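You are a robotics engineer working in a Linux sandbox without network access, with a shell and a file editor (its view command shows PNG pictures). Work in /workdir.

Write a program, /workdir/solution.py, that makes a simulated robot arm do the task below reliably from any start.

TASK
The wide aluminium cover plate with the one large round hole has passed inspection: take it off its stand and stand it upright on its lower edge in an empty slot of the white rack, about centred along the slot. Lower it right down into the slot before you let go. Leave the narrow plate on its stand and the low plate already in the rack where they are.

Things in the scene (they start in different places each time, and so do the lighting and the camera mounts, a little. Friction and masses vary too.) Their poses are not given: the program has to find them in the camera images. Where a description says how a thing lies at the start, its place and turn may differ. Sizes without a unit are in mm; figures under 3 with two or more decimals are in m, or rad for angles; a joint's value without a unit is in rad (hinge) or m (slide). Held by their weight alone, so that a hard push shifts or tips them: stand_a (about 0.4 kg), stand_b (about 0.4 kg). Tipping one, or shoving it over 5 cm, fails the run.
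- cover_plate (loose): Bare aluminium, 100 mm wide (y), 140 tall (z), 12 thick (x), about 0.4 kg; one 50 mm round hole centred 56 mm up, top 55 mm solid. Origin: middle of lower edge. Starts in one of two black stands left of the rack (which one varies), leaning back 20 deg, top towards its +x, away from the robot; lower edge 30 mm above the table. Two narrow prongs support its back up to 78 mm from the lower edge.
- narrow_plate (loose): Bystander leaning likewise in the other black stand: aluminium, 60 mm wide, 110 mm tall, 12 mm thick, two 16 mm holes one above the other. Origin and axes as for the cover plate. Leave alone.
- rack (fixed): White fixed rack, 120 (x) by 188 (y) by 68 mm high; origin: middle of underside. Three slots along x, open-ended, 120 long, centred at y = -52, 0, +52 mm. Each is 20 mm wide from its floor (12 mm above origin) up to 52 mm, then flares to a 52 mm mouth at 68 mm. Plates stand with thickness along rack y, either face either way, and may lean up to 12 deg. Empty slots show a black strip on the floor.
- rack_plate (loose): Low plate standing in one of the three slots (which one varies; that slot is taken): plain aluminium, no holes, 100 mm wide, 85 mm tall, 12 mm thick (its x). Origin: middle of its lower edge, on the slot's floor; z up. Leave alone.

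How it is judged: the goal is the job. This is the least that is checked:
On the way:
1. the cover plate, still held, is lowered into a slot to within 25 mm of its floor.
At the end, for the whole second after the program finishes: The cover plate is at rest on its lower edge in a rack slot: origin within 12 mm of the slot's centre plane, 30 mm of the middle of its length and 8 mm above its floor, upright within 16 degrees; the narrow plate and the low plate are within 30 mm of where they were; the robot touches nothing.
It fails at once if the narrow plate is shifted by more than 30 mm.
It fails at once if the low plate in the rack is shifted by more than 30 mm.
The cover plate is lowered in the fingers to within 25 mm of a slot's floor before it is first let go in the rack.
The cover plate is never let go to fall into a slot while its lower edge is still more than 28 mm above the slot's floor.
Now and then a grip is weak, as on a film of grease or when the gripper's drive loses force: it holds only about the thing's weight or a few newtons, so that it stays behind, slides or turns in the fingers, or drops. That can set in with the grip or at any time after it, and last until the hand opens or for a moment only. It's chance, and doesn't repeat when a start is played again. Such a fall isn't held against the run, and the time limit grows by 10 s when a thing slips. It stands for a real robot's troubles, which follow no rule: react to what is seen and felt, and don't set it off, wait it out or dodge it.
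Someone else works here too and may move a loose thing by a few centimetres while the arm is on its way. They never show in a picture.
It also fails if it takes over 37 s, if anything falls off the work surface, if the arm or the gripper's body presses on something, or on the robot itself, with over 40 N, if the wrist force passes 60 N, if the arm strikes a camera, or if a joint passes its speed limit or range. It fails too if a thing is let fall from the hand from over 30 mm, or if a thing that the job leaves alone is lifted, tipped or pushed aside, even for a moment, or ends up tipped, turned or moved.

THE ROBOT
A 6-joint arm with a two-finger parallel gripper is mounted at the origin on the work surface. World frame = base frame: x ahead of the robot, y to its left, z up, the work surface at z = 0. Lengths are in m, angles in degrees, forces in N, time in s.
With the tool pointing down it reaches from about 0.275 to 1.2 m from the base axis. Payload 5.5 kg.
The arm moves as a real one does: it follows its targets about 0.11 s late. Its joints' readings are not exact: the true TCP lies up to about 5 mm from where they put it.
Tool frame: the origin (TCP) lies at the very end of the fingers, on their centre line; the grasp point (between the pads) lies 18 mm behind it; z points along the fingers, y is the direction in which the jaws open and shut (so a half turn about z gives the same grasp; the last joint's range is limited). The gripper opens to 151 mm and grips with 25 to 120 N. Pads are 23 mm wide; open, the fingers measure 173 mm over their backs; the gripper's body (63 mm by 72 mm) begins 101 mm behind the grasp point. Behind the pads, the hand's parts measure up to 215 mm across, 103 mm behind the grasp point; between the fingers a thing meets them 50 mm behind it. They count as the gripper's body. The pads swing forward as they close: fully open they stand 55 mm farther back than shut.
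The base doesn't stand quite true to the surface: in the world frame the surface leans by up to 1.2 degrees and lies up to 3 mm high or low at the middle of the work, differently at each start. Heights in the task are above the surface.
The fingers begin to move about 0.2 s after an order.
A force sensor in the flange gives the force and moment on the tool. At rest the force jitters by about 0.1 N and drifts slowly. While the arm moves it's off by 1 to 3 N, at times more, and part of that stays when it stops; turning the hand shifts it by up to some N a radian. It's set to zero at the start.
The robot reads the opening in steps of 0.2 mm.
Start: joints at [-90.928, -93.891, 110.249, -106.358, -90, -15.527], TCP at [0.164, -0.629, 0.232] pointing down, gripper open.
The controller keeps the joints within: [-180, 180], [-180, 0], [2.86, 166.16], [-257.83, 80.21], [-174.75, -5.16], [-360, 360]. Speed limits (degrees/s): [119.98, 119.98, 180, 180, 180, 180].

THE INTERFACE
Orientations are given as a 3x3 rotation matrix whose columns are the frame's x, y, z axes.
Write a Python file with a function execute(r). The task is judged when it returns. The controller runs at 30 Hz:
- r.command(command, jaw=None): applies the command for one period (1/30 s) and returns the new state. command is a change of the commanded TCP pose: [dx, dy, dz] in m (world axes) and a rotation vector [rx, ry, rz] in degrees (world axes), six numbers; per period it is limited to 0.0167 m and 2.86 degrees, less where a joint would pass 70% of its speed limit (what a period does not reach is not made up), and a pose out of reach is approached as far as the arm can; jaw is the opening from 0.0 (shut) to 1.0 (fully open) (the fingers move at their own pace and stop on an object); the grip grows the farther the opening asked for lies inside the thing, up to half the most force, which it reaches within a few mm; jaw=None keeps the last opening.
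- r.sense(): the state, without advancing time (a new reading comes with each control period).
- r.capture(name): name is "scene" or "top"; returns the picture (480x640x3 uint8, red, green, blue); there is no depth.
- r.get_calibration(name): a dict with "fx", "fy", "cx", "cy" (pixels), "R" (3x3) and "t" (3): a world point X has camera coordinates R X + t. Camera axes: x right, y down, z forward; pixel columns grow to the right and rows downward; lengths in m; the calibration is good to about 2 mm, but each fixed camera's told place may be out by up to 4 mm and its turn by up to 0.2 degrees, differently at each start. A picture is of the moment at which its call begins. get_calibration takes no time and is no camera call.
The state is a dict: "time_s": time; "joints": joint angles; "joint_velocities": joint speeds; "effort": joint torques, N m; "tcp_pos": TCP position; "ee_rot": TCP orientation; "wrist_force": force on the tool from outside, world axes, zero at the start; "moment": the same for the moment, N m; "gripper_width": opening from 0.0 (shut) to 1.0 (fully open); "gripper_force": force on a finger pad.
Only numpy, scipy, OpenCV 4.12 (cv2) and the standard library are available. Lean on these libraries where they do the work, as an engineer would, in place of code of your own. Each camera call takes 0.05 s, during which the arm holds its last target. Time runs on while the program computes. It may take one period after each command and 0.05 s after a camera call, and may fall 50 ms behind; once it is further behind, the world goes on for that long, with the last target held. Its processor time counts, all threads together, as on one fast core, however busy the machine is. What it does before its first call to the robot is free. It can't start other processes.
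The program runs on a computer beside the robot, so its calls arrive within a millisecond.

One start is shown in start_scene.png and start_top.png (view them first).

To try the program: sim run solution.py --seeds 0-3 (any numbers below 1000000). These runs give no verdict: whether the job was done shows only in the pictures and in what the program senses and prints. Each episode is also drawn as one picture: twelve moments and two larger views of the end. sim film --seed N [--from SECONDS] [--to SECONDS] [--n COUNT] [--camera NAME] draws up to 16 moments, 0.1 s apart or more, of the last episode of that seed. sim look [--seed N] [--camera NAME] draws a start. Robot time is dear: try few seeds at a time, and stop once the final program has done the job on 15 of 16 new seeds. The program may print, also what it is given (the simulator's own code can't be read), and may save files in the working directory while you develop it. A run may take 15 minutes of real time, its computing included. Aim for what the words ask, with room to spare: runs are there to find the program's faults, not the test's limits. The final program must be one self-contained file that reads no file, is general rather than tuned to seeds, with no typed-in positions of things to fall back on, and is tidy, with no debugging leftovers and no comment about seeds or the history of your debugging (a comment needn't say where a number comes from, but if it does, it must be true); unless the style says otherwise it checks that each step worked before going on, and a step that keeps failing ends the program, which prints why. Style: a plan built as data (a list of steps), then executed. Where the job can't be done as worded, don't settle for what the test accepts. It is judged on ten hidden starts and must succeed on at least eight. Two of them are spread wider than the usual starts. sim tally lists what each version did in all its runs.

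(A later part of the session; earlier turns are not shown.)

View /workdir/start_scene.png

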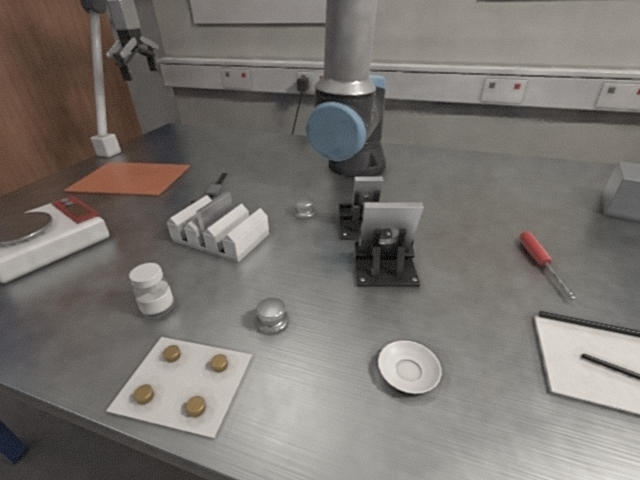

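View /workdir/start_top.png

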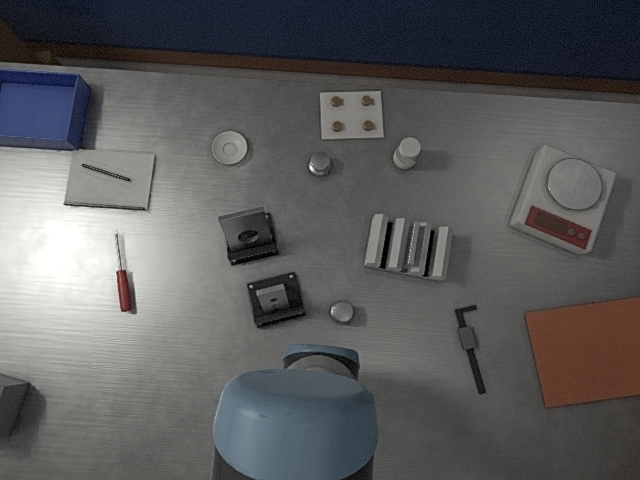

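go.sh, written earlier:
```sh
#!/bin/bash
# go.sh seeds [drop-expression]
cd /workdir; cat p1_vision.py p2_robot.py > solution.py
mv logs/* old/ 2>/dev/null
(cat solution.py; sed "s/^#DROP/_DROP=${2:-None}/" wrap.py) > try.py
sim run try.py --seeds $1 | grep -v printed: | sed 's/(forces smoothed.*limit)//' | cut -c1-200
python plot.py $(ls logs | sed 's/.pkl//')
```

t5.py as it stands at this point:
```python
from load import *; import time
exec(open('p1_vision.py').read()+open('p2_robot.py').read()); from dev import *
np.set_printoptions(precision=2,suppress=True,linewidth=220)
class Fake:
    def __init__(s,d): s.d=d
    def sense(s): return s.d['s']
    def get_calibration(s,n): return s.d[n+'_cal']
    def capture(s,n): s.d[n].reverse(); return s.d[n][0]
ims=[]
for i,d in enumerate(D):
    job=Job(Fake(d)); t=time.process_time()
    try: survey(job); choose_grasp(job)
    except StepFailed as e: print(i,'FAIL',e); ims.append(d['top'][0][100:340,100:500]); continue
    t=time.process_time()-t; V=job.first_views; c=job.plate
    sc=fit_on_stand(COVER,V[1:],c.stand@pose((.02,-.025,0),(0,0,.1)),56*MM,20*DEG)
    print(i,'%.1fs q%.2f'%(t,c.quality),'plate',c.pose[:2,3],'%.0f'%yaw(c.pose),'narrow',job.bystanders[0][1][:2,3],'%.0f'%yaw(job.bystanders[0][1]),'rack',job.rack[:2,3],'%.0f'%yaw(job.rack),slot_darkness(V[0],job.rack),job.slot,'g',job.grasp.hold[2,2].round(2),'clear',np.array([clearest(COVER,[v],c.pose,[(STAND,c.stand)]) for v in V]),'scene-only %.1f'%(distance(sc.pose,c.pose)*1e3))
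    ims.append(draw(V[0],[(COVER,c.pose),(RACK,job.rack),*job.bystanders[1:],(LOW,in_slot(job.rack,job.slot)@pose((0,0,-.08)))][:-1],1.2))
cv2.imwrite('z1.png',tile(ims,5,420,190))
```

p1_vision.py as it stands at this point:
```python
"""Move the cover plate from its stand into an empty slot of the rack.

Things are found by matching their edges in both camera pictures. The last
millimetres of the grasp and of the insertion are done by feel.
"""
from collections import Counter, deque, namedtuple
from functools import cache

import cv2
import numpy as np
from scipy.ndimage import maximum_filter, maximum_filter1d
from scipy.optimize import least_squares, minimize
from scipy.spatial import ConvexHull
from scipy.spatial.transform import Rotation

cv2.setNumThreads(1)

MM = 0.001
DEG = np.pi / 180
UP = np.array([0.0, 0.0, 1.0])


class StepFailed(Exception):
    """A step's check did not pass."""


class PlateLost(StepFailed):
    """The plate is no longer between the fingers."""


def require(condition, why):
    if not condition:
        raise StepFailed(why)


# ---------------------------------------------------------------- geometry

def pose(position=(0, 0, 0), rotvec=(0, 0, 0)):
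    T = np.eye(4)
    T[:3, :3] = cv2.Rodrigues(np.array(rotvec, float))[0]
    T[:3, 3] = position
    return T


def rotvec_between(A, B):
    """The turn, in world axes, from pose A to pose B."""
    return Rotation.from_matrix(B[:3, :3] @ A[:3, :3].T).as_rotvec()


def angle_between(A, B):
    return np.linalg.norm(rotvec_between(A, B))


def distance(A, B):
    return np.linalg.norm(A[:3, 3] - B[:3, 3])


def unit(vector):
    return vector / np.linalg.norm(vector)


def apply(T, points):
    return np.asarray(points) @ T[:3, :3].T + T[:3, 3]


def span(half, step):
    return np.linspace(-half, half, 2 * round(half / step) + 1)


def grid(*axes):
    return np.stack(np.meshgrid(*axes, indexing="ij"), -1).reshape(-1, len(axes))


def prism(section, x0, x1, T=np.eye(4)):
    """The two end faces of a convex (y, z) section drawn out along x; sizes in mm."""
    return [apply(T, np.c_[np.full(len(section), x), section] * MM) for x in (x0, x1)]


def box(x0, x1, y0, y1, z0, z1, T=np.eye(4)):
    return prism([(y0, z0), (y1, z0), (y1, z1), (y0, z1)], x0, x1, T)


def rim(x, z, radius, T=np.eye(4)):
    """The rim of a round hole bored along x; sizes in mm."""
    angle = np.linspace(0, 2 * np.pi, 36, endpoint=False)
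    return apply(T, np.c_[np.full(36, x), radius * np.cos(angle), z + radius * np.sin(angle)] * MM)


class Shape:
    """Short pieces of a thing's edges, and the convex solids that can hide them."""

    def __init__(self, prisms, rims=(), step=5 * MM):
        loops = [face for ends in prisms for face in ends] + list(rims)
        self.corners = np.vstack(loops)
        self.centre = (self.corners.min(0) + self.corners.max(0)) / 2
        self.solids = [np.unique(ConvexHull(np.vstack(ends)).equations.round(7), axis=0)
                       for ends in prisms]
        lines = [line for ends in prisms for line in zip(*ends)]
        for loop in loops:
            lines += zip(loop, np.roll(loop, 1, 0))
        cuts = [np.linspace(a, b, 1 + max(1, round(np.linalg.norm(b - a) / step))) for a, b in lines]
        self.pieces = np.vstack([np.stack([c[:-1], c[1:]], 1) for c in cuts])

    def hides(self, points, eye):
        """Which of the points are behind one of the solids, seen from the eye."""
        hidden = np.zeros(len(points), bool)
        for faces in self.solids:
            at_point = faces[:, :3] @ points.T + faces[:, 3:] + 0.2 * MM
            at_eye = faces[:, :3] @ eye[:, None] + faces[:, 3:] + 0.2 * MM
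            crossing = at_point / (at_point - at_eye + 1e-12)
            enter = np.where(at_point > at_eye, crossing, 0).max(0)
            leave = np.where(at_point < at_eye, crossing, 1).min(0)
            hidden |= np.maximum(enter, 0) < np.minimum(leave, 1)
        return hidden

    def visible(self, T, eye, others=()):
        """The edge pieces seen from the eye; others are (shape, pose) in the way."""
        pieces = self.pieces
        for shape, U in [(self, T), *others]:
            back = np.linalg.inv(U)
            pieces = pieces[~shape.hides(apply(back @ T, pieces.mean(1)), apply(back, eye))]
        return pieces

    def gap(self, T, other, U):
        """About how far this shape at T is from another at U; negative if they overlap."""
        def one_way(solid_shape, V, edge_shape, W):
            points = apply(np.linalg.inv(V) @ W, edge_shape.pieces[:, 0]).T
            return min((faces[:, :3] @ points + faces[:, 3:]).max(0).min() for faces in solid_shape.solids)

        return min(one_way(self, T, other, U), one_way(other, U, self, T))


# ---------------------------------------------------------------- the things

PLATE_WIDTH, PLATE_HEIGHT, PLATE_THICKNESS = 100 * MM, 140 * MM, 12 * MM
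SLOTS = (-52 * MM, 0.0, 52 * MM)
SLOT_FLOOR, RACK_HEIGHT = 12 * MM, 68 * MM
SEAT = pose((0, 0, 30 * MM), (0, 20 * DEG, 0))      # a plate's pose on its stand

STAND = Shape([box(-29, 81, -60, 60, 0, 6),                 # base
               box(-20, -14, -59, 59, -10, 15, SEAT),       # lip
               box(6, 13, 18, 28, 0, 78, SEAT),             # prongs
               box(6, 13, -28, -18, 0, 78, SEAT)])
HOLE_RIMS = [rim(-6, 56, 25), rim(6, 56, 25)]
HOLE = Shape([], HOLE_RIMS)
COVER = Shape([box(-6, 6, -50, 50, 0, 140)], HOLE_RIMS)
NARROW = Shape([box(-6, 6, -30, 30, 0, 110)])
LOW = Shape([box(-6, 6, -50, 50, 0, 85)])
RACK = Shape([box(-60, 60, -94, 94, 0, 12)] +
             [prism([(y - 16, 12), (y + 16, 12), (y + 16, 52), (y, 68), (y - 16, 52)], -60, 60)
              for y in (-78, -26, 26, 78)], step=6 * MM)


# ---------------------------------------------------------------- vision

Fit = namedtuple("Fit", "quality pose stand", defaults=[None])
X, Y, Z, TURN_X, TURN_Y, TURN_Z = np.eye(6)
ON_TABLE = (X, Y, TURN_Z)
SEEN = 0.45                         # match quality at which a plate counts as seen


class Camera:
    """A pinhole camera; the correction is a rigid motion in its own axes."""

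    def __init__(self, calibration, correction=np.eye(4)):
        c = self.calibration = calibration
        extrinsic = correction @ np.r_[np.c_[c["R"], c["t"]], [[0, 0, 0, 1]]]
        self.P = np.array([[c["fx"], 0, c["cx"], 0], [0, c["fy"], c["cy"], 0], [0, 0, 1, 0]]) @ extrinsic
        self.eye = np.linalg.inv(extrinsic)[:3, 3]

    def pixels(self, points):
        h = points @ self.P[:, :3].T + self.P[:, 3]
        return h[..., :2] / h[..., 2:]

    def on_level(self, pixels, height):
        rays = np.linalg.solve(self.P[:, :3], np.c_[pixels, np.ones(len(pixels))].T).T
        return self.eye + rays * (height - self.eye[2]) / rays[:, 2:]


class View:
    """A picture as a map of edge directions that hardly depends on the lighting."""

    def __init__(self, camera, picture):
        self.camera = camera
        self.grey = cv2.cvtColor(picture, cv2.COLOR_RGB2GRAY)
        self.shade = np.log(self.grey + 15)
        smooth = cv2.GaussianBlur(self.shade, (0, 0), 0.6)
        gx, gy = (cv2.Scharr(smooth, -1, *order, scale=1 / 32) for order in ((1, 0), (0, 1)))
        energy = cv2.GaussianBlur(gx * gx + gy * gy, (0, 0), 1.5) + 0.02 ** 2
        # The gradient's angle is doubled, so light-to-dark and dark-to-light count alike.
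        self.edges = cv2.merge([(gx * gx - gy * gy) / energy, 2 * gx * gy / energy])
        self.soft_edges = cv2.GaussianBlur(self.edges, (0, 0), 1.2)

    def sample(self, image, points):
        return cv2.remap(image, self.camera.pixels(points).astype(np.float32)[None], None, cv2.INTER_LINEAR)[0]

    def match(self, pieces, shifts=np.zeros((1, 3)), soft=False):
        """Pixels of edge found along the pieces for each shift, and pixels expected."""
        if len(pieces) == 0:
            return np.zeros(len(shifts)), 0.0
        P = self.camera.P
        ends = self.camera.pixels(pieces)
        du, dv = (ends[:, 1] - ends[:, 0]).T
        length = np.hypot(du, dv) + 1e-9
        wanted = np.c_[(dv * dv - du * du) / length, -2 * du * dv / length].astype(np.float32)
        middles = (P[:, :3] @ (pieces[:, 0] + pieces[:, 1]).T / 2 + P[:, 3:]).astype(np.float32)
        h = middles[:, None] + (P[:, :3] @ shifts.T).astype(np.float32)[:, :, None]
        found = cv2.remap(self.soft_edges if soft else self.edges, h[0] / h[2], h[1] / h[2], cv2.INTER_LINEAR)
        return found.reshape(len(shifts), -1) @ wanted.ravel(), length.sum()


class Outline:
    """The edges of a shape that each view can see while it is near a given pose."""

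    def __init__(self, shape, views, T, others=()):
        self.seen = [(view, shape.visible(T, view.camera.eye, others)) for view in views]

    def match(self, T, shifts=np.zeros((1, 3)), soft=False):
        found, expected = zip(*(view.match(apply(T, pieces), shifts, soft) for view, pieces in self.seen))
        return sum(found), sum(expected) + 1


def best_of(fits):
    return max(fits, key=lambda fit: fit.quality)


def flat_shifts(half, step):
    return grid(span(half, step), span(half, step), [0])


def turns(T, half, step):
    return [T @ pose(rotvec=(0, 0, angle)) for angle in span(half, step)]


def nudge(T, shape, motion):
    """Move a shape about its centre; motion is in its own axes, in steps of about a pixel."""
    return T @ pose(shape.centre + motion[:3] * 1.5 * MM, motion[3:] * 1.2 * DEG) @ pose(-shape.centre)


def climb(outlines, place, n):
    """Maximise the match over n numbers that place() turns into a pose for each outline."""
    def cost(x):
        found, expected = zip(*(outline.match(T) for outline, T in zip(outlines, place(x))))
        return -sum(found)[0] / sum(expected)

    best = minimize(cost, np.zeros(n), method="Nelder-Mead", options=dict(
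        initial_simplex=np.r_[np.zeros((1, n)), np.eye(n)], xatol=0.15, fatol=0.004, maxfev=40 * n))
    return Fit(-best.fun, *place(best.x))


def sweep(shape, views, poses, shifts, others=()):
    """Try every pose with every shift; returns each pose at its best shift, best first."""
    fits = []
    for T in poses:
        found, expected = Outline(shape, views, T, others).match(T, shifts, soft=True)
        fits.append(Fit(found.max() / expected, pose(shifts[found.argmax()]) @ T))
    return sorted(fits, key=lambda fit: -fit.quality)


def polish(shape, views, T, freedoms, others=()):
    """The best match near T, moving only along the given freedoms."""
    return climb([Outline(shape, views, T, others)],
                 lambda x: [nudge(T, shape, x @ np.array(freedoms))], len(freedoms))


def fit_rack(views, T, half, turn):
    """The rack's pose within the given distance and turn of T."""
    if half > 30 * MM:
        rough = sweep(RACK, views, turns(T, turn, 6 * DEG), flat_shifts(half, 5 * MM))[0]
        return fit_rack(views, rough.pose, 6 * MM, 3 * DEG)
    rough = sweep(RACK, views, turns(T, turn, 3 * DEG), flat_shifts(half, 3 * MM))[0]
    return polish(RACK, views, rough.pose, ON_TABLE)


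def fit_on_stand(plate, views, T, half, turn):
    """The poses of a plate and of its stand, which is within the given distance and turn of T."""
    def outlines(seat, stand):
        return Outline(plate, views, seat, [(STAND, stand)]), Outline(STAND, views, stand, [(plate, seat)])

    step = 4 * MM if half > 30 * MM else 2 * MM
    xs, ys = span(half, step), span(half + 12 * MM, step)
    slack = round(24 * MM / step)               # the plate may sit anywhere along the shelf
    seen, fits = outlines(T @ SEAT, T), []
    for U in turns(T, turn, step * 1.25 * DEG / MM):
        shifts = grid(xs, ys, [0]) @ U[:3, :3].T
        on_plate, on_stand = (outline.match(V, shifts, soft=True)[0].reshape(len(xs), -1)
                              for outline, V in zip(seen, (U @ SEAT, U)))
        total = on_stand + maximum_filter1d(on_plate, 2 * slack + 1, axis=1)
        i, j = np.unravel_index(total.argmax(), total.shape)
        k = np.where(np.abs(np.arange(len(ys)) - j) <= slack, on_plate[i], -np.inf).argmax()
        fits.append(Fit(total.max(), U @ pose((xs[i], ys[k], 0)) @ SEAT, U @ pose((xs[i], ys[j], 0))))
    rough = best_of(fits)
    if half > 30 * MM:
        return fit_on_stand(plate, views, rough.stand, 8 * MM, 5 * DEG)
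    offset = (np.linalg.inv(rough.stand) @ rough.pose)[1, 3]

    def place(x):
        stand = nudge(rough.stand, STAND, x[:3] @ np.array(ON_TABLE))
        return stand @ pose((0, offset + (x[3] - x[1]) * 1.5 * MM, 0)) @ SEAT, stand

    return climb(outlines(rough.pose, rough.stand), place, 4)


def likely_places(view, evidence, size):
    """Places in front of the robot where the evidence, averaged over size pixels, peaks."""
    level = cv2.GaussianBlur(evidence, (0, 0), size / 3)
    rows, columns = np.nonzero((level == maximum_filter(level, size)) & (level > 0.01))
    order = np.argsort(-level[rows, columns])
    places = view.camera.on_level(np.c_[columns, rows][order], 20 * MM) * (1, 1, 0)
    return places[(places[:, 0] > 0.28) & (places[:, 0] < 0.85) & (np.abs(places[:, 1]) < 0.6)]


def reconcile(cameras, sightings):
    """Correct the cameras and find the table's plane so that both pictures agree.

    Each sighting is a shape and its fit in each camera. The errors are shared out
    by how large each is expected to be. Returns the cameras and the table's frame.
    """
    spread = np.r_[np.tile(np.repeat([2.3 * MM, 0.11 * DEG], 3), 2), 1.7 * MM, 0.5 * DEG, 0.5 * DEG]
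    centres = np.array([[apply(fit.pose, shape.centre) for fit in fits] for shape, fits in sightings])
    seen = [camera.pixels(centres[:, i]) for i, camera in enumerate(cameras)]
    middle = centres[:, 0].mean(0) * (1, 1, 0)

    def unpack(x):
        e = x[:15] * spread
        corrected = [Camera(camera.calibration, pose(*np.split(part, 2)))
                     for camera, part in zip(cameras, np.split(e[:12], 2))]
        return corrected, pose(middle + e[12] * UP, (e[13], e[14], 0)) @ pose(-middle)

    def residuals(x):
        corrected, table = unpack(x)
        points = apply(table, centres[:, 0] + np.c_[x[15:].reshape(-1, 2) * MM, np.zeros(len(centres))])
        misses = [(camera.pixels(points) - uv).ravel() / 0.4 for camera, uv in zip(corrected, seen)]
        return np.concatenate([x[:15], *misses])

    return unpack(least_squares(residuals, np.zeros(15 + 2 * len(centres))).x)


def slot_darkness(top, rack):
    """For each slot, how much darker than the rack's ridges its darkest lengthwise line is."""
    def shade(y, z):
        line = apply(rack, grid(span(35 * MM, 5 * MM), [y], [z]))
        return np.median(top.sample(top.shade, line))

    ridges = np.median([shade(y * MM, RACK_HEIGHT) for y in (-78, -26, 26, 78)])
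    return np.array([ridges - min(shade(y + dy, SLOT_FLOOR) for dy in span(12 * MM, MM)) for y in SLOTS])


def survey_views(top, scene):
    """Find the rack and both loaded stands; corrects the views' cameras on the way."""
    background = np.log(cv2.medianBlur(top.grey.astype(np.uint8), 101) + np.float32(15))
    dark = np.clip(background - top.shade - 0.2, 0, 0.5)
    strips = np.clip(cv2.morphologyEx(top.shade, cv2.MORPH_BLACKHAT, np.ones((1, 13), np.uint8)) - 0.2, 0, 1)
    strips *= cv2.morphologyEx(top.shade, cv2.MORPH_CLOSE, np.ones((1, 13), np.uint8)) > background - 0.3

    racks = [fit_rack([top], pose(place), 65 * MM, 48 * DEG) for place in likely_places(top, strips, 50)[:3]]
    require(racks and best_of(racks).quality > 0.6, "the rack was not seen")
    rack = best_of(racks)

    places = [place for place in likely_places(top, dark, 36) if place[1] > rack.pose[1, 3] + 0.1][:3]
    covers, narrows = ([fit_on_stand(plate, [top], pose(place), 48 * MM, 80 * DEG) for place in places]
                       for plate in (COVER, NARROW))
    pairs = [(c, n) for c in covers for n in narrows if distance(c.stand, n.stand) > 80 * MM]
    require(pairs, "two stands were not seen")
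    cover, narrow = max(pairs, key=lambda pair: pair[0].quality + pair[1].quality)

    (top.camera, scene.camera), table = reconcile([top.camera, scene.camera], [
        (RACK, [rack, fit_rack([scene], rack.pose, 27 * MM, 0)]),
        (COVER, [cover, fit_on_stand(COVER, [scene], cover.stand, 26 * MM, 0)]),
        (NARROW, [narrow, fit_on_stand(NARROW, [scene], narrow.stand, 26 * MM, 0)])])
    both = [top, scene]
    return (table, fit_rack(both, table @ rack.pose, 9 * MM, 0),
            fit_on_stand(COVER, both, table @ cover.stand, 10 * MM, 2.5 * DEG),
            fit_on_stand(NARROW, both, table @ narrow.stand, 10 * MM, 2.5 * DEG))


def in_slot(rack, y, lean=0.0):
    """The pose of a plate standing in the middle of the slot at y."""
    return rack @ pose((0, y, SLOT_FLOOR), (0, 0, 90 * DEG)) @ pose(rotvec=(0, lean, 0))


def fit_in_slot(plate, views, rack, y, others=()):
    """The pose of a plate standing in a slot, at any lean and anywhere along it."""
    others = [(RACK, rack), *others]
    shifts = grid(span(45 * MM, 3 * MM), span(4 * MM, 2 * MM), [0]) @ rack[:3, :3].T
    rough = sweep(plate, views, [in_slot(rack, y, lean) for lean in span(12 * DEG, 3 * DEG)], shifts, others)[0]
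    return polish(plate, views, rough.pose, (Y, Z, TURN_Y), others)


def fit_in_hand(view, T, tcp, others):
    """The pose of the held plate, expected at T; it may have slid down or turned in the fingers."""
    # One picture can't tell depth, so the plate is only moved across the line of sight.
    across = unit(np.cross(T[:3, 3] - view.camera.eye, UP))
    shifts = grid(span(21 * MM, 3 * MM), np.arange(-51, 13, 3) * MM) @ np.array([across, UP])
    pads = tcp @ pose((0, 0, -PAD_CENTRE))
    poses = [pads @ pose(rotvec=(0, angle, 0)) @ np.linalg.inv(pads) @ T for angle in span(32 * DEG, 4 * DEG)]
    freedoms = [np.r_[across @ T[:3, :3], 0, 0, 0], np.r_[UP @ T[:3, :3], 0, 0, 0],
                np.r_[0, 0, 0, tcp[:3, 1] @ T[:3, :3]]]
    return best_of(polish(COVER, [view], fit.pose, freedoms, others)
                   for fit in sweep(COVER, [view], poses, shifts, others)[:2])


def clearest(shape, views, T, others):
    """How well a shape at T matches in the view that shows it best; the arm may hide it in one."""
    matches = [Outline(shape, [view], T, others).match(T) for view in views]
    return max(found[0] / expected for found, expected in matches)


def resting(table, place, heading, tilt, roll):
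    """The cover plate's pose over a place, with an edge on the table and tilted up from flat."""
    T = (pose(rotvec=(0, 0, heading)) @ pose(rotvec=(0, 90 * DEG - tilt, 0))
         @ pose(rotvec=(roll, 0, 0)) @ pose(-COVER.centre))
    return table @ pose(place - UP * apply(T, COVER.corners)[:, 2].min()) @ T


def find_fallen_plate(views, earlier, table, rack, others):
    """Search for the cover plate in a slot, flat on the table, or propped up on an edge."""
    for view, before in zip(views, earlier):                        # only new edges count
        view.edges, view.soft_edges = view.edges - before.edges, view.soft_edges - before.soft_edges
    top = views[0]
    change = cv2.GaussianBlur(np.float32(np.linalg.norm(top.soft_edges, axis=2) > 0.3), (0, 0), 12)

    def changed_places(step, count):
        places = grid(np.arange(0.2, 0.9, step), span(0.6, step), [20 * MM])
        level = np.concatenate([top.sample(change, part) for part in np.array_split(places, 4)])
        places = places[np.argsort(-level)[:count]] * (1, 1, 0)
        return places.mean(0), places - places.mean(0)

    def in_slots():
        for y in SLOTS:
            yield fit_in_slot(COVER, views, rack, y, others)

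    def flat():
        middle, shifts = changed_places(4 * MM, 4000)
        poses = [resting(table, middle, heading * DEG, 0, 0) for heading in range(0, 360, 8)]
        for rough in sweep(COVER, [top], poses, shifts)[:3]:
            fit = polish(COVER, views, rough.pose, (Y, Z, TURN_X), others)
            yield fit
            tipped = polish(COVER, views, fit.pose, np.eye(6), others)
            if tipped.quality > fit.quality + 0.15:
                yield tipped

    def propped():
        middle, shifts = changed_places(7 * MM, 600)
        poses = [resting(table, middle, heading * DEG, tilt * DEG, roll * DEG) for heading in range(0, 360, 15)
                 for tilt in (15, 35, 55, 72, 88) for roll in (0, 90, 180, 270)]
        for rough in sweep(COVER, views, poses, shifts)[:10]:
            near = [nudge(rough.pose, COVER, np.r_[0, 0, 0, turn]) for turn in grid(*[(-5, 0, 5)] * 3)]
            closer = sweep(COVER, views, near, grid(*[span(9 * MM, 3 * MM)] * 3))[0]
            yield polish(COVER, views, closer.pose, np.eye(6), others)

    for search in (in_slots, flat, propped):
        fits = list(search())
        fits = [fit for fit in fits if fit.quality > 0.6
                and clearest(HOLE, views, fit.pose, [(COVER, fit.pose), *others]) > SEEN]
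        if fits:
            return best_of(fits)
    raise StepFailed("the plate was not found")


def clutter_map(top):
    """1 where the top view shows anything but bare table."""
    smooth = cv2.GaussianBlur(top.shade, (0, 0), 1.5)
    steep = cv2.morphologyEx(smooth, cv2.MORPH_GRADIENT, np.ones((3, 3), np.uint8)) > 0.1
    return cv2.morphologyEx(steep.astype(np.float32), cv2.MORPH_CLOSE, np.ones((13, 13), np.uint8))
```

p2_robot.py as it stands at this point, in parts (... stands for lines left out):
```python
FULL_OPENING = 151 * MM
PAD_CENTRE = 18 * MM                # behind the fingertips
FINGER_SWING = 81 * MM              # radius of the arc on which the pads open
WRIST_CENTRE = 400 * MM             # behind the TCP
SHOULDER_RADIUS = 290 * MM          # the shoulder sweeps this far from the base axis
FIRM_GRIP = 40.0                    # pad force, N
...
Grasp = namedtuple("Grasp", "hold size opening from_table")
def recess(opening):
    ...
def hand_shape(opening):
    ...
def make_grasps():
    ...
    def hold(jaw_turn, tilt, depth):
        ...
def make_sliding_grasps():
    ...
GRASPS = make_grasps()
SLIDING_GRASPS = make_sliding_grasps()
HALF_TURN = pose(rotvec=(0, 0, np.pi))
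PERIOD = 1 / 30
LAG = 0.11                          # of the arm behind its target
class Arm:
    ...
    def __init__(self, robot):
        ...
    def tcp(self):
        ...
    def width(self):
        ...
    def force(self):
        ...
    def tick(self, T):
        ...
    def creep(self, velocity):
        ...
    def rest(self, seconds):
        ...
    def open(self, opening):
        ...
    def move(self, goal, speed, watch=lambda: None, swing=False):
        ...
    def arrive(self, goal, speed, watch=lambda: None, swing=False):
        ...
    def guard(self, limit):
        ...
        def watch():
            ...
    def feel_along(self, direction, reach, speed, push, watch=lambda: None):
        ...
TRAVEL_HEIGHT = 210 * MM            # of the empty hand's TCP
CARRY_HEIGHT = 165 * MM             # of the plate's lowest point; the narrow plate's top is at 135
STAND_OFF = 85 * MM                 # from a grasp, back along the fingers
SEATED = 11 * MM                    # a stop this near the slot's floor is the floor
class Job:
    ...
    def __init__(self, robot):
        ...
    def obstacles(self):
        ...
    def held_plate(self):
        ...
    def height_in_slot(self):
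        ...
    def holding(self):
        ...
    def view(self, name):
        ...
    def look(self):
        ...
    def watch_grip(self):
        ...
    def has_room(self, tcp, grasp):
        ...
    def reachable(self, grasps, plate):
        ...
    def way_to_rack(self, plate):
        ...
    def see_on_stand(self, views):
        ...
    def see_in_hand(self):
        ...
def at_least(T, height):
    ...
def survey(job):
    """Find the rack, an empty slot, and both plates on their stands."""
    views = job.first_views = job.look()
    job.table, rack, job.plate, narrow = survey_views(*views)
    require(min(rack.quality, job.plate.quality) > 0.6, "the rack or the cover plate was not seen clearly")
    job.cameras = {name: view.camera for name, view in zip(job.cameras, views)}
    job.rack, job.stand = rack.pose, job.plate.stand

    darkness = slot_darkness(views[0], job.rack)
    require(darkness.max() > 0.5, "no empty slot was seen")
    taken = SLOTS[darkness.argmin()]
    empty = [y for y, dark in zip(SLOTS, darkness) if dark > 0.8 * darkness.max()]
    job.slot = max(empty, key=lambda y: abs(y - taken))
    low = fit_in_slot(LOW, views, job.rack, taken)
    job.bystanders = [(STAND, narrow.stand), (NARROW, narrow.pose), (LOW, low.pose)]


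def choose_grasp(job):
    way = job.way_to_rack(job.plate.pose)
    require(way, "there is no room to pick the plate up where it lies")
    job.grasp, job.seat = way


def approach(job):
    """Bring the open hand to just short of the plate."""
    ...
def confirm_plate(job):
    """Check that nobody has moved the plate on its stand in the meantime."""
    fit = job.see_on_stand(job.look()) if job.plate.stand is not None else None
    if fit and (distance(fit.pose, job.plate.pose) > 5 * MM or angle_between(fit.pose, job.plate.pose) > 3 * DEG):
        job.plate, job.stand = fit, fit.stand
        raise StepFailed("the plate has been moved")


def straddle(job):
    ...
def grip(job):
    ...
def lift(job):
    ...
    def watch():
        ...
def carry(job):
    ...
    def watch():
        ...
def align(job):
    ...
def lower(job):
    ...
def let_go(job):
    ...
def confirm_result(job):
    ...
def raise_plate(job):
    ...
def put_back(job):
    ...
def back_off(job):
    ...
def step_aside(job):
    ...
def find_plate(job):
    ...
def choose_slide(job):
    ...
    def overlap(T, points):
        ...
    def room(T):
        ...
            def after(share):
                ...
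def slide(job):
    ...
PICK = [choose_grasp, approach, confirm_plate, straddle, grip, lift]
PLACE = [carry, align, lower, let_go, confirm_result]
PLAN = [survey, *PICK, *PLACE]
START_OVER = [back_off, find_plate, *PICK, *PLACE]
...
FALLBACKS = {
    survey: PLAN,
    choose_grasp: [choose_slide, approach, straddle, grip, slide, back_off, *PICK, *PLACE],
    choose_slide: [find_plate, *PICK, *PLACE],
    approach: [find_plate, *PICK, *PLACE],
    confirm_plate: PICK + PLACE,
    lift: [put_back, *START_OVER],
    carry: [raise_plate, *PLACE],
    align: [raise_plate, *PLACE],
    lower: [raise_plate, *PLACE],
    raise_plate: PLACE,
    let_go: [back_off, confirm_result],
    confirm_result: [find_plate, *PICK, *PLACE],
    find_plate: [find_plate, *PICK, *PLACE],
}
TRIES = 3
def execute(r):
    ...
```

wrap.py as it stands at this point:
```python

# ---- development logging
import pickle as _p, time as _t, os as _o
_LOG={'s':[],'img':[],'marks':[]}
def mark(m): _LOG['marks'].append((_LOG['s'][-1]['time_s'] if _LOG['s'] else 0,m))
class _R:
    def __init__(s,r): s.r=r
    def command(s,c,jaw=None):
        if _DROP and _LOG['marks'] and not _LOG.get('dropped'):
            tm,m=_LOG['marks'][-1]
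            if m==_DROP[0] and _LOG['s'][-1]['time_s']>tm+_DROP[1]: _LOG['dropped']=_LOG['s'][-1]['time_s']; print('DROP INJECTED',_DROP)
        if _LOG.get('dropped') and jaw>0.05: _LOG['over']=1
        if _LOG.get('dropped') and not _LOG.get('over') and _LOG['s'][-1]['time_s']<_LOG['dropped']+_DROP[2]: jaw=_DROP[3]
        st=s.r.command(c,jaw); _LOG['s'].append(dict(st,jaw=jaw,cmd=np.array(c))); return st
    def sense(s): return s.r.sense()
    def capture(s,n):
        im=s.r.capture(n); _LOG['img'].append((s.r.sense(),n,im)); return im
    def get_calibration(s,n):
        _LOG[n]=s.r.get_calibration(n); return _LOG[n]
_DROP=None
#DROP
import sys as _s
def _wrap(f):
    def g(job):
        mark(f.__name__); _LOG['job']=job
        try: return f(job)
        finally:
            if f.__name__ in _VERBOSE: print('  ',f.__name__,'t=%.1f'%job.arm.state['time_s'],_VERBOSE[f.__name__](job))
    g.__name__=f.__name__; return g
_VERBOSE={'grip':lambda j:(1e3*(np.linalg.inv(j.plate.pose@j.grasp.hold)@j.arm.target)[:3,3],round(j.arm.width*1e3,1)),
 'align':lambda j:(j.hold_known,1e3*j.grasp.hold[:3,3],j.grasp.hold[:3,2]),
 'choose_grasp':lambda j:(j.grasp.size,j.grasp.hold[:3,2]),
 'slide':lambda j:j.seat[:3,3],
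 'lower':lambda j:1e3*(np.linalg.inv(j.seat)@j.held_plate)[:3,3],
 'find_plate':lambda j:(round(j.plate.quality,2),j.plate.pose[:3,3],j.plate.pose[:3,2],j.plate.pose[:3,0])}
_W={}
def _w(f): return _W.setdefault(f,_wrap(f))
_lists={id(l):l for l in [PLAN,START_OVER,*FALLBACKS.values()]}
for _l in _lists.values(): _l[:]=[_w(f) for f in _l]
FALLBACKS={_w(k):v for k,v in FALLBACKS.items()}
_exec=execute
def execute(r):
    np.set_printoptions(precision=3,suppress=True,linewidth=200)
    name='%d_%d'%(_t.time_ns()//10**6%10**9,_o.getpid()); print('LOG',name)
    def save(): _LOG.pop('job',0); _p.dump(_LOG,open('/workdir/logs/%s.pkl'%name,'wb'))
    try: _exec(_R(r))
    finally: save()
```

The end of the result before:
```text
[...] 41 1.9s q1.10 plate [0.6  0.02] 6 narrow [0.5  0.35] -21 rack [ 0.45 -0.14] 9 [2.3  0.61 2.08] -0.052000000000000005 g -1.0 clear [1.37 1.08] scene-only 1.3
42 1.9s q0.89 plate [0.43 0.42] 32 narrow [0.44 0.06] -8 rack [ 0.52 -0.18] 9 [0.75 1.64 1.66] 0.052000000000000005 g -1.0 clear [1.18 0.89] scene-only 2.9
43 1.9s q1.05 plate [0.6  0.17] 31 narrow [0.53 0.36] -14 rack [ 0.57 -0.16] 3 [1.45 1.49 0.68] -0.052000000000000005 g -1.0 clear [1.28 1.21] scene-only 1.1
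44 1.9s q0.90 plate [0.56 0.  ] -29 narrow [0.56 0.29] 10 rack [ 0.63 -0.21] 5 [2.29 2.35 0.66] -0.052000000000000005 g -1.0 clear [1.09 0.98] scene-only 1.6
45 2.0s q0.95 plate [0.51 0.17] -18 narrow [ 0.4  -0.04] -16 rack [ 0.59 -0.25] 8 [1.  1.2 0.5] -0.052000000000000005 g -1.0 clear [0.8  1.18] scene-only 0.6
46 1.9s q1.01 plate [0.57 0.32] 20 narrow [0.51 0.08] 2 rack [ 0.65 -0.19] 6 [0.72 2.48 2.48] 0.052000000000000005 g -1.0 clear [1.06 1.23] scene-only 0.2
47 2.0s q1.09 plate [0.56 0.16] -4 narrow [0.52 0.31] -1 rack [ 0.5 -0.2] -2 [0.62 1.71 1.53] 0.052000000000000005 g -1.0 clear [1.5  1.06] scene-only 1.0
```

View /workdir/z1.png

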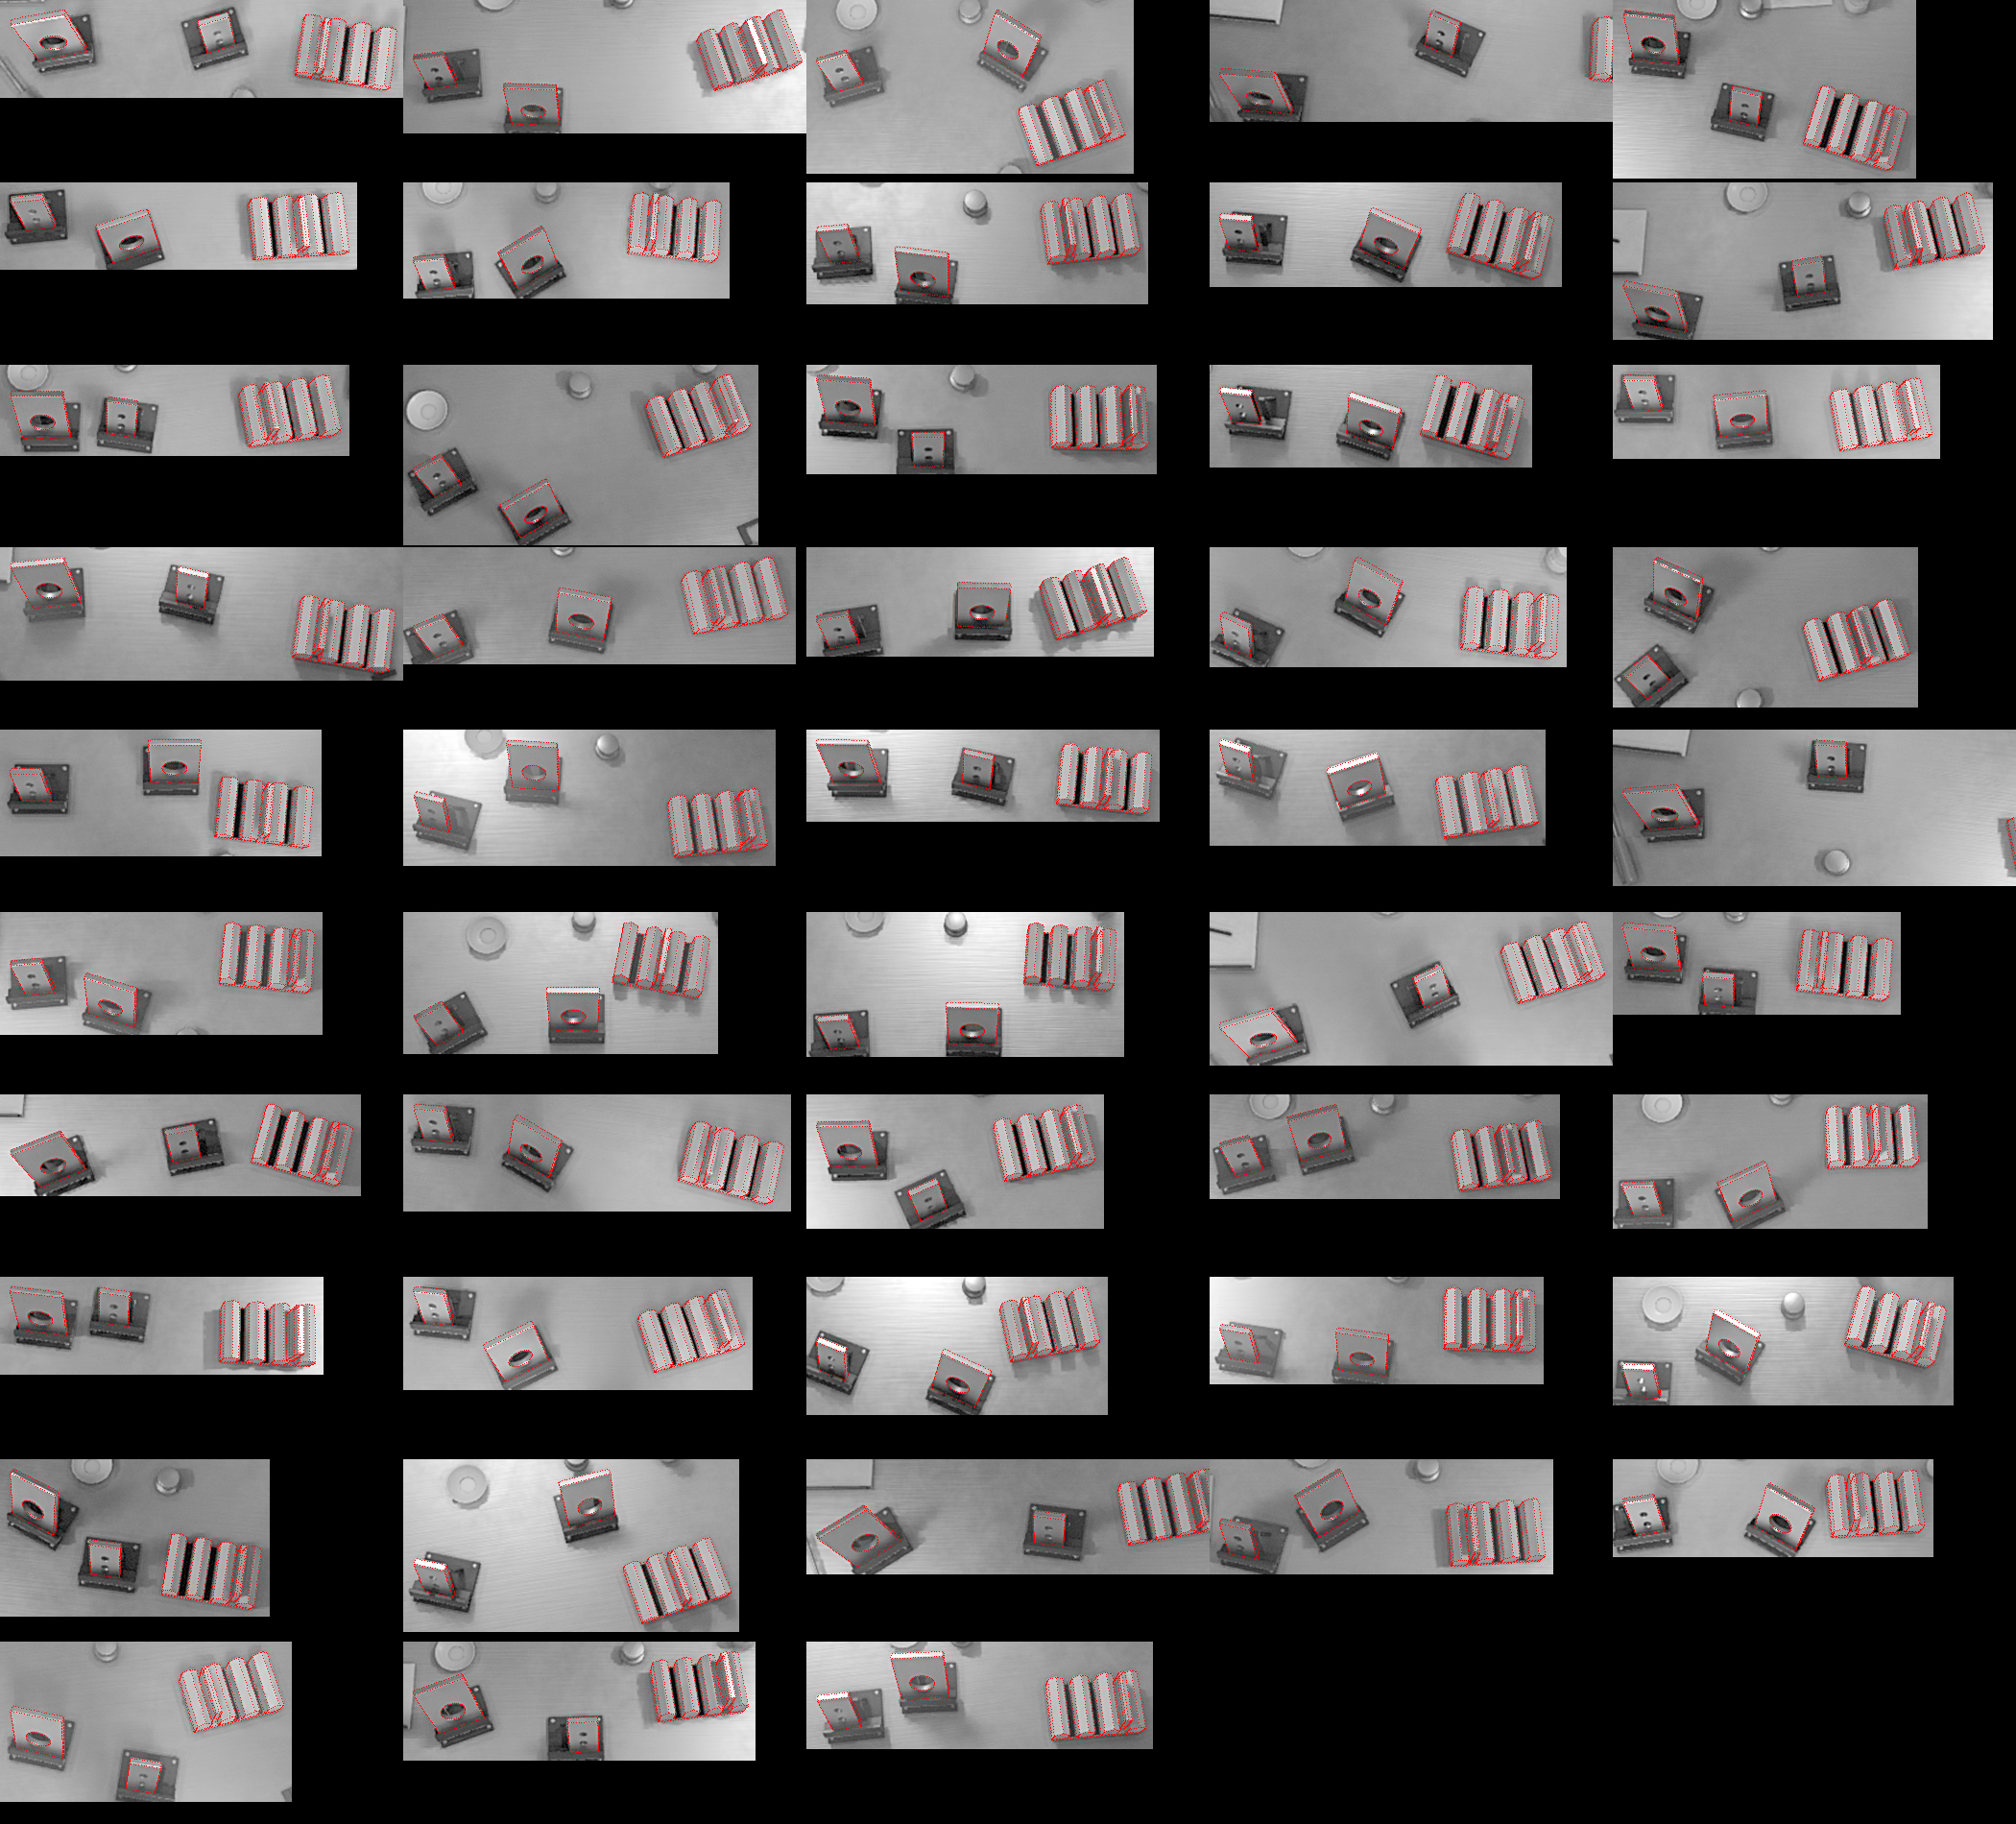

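```bash
cd /workdir; python - <<'E'
def rep(a,b):
    global s
    assert s.count(a)==1,(s.count(a),a); s=s.replace(a,b)
def between(a,b,new):
    global s
    i=s.index(a); j=s.index(b,i); s=s[:i]+new+s[j:]
s=open('p1_vision.py').read()
rep("likely_places(top, strips, 50)[:3]","likely_places(top, strips, 50)[:4]")
rep("if place[1] > rack.pose[1, 3] + 0.1][:3]","\n              if place[1] > rack.pose[1, 3] and distance(pose(place), rack.pose) > 0.1][:4]")
rep("36) \n","36)\n")
rep('''    xs, ys = span(half, step), span(half + 12 * MM, step)
    slack = round(24 * MM / step)               # the plate may sit anywhere along the shelf
''','''    slack = round(36 * MM / step)               # the plate may sit anywhere along the shelf
    xs, ys = span(half, step), span(half + slack * step, step)
''')
rep('''        total = on_stand + maximum_filter1d(on_plate, 2 * slack + 1, axis=1)
        i, j = np.unravel_index(total.argmax(), total.shape)
        k = np.where(np.abs(np.arange(len(ys)) - j) <= slack, on_plate[i], -np.inf).argmax()
        fits.append(Fit(total.max(), U @ pose((xs[i], ys[k], 0)) @ SEAT, U @ pose((xs[i], ys[j], 0))))
''','''        total = (on_stand + maximum_filter1d(on_plate, 2 * slack + 1, axis=1))[:, slack:-slack]
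        i, j = np.unravel_index(total.argmax(), total.shape)
        k = j + on_plate[i, j:j + 2 * slack + 1].argmax()
        fits.append(Fit(total.max(), U @ pose((xs[i], ys[k], 0)) @ SEAT, U @ pose((xs[i], ys[j + slack], 0))))
''')
open('p1_vision.py','w').write(s)
s=open('p2_robot.py').read()
rep("job.plate.pose) > 5 * MM or angle_between(fit.pose, job.plate.pose) > 3 * DEG","job.plate.pose) > 7 * MM or angle_between(fit.pose, job.plate.pose) > 4 * DEG")
between('    taken = SLOTS[','\n\ndef choose_grasp','''    empty = [y for y, dark in zip(SLOTS, darkness) if dark > max(0.8 * darkness.max(), darkness.min())]
    lows = {y: fit_in_slot(LOW, views, job.rack, y) for y in SLOTS if y not in empty}
    taken = max(lows, key=lambda y: lows[y].quality)
    job.slot = max(empty, key=lambda y: abs(y - taken))
    job.bystanders = [(STAND, narrow.stand), (NARROW, narrow.pose), (LOW, lows[taken].pose)]
''')
open('p2_robot.py','w').write(s)
s=open('wrap.py').read()
rep("        try: return f(job)","""        if _o.path.exists('/workdir/SKEW') and f.__name__=='choose_grasp' and not _LOG.get('skew'):
            _LOG['skew']=1; g=np.random.default_rng(); a=g.uniform(0,6.28)
            D=pose((.035*np.cos(a),.035*np.sin(a),0)); job.plate=Fit(1,D@job.plate.pose,D@job.plate.stand); job.stand=job.plate.stand
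            e=g.choice([-.009,.009]); job.rack=job.rack@pose((0,e,0)); print('SKEW',D[:2,3],e)
        try: return f(job)""")
open('wrap.py','w').write(s)
E
OMP_NUM_THREADS=1 python t5.py | awk '{print $1,$2,$3,$(NF-7),$(NF-6),$(NF-5),$(NF)}' | paste - - - | cut -c1-200
touch SKEW; ./go.sh 40-43 | grep -v -e drawn -e choose_grasp; rm SKEW
```

View /workdir/z1.png

```text
0 2.9s q0.90 g -1.0 clear 1.5	1 2.6s q1.00 0.052000000000000005 g -1.0 1.3	2 2.7s q0.91 0.052000000000000005 g -1.0 0.3
3 2.7s q0.92 0.052000000000000005 g -1.0 1.7	4 2.8s q1.01 0.052000000000000005 g -1.0 0.4	5 2.5s q0.97 -0.052000000000000005 g -1.0 4.3
6 2.5s q1.04 -0.052000000000000005 g -1.0 0.6	7 2.8s q1.06 -0.052000000000000005 g -1.0 1.2	8 2.7s q1.02 0.052000000000000005 g -1.0 0.5
9 3.0s q1.02 -0.052000000000000005 g -1.0 1.3	10 2.9s q1.04 0.0 g -1.0 0.1	11 2.7s q0.88 0.052000000000000005 g -1.0 0.9
12 2.7s q1.08 g -1.0 clear 0.1	13 2.8s q0.99 0.052000000000000005 g -1.0 0.4	14 2.9s q0.93 0.052000000000000005 g -1.0 2.8
15 2.8s q1.06 -0.052000000000000005 g -1.0 3.3	16 3.2s q0.95 -0.052000000000000005 g -1.0 2.1	17 3.1s q0.91 0.052000000000000005 g -1.0 4.7
18 3.3s q0.96 0.052000000000000005 g -1.0 0.4	19 2.8s q0.91 -0.052000000000000005 g -1.0 0.5	20 2.7s q0.97 -0.052000000000000005 g -1.0 0.8
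21 2.3s q1.07 0.052000000000000005 g -1.0 0.8	22 2.9s q1.03 -0.052000000000000005 g -1.0 0.2	23 2.9s q1.06 -0.052000000000000005 g -1.0 1.3
24 2.7s q0.97 0.0 g -1.0 0.7	25 2.8s q0.95 0.052000000000000005 g -1.0 1.5	26 2.7s q1.02 -0.052000000000000005 g -1.0 3.5
27 2.7s q1.02 0.052000000000000005 g -1.0 1.2	28 2.7s q0.96 g -1.0 clear 0.5	29 2.9s q0.96 -0.052000000000000005 g -1.0 0.4
30 2.8s q0.94 g -1.0 clear 2.7	31 2.9s q0.94 g -1.0 clear 1.1	32 2.7s q1.05 0.052000000000000005 g -1.0 2.3
33 2.9s q0.97 -0.052000000000000005 g -1.0 3.2	34 2.8s q0.96 -0.052000000000000005 g -1.0 2.8	35 2.9s q0.92 g -1.0 clear 1.2
36 2.9s q0.97 0.052000000000000005 g -1.0 2.1	37 3.0s q1.00 g -1.0 clear 2.1	38 3.2s q1.02 0.052000000000000005 g -1.0 0.4
39 3.1s q1.02 0.052000000000000005 g -1.0 0.4	40 3.2s q0.93 0.052000000000000005 g -1.0 0.4	41 3.1s q1.10 -0.052000000000000005 g -1.0 1.3
42 3.1s q0.89 0.052000000000000005 g -1.0 2.9	43 3.7s q1.05 -0.052000000000000005 g -1.0 1.1	44 3.2s q0.90 -0.052000000000000005 g -1.0 1.6
45 2.9s q0.95 -0.052000000000000005 g -1.0 0.6	46 2.8s q1.01 0.052000000000000005 g -1.0 0.2	47 2.6s q1.09 0.052000000000000005 g -1.0 1.0
seed 40: ran (20.8 s, 1.77 s of it while the program computed)
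  peaks : {'wrist_N': 8.4, 'joint_speed': 0.41}
    LOG 216973206_5874
    SKEW [0.01  0.034] -0.009
    5.9 s, confirm_plate: the plate has been moved
       grip t=9.5 (array([ 0.   , -4.511,  0.   ]), 10.0)
       align t=14.5 (np.True_, array([-0.599, -0.543, 93.414]), array([ 0.   , -0.013, -1.   ]))
       lower t=17.7 [ 0.397 -0.492 -0.498]
    The cover plate stands in its slot, 3 mm from the middle.
seed 41: ran (19.15 s, 1.62 s of it while the program computed)
  peaks : {'wrist_N': 11.58, 'joint_speed': 0.46}
    LOG 216973407_5875
    SKEW [-0.026 -0.024] -0.009
    4.8 s, confirm_plate: the plate has been moved
       grip t=8.4 (array([-0., -0.,  0.]), 10.0)
       align t=12.8 (np.True_, array([ 0.484,  0.629, 94.56 ]), array([ 0.   ,  0.004, -1.   ]))
       lower t=16.1 [-0.201 -0.209 -1.318]
    The cover plate stands in its slot, 0 mm from the middle.
seed 42: ran (19.72 s, 1.62 s of it while the program computed)
  peaks : {'wrist_N': 16.05, 'joint_speed': 0.39}
    LOG 216973087_5873
    SKEW [-0.03  -0.018] -0.009
    4.9 s, confirm_plate: the plate has been moved
       grip t=8.5 (array([0., 0., 0.]), 10.0)
       align t=12.8 (np.True_, array([ 3.2  , -0.591, 91.481]), array([ 0.   , -0.021, -1.   ]))
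       lower t=16.6 [-5.456  0.198  0.252]
    The cover plate stands in its slot, 7 mm from the middle.
seed 43: ran (20.12 s, 1.79 s of it while the program computed)
  peaks : {'wrist_N': 9.61, 'joint_speed': 0.38}
    LOG 216973236_5881
    SKEW [ 0.012 -0.033] -0.009
    5.3 s, confirm_plate: the plate has been moved
       grip t=8.9 (array([0., 0., 0.]), 10.0)
       align t=13.7 (np.True_, array([ 1.438,  1.52 , 95.384]), array([ 0.   , -0.001, -1.   ]))
       lower t=17.0 [-0.221 -0.38  -2.102]
    The cover plate stands in its slot, 7 mm from the middle.
4 run
```

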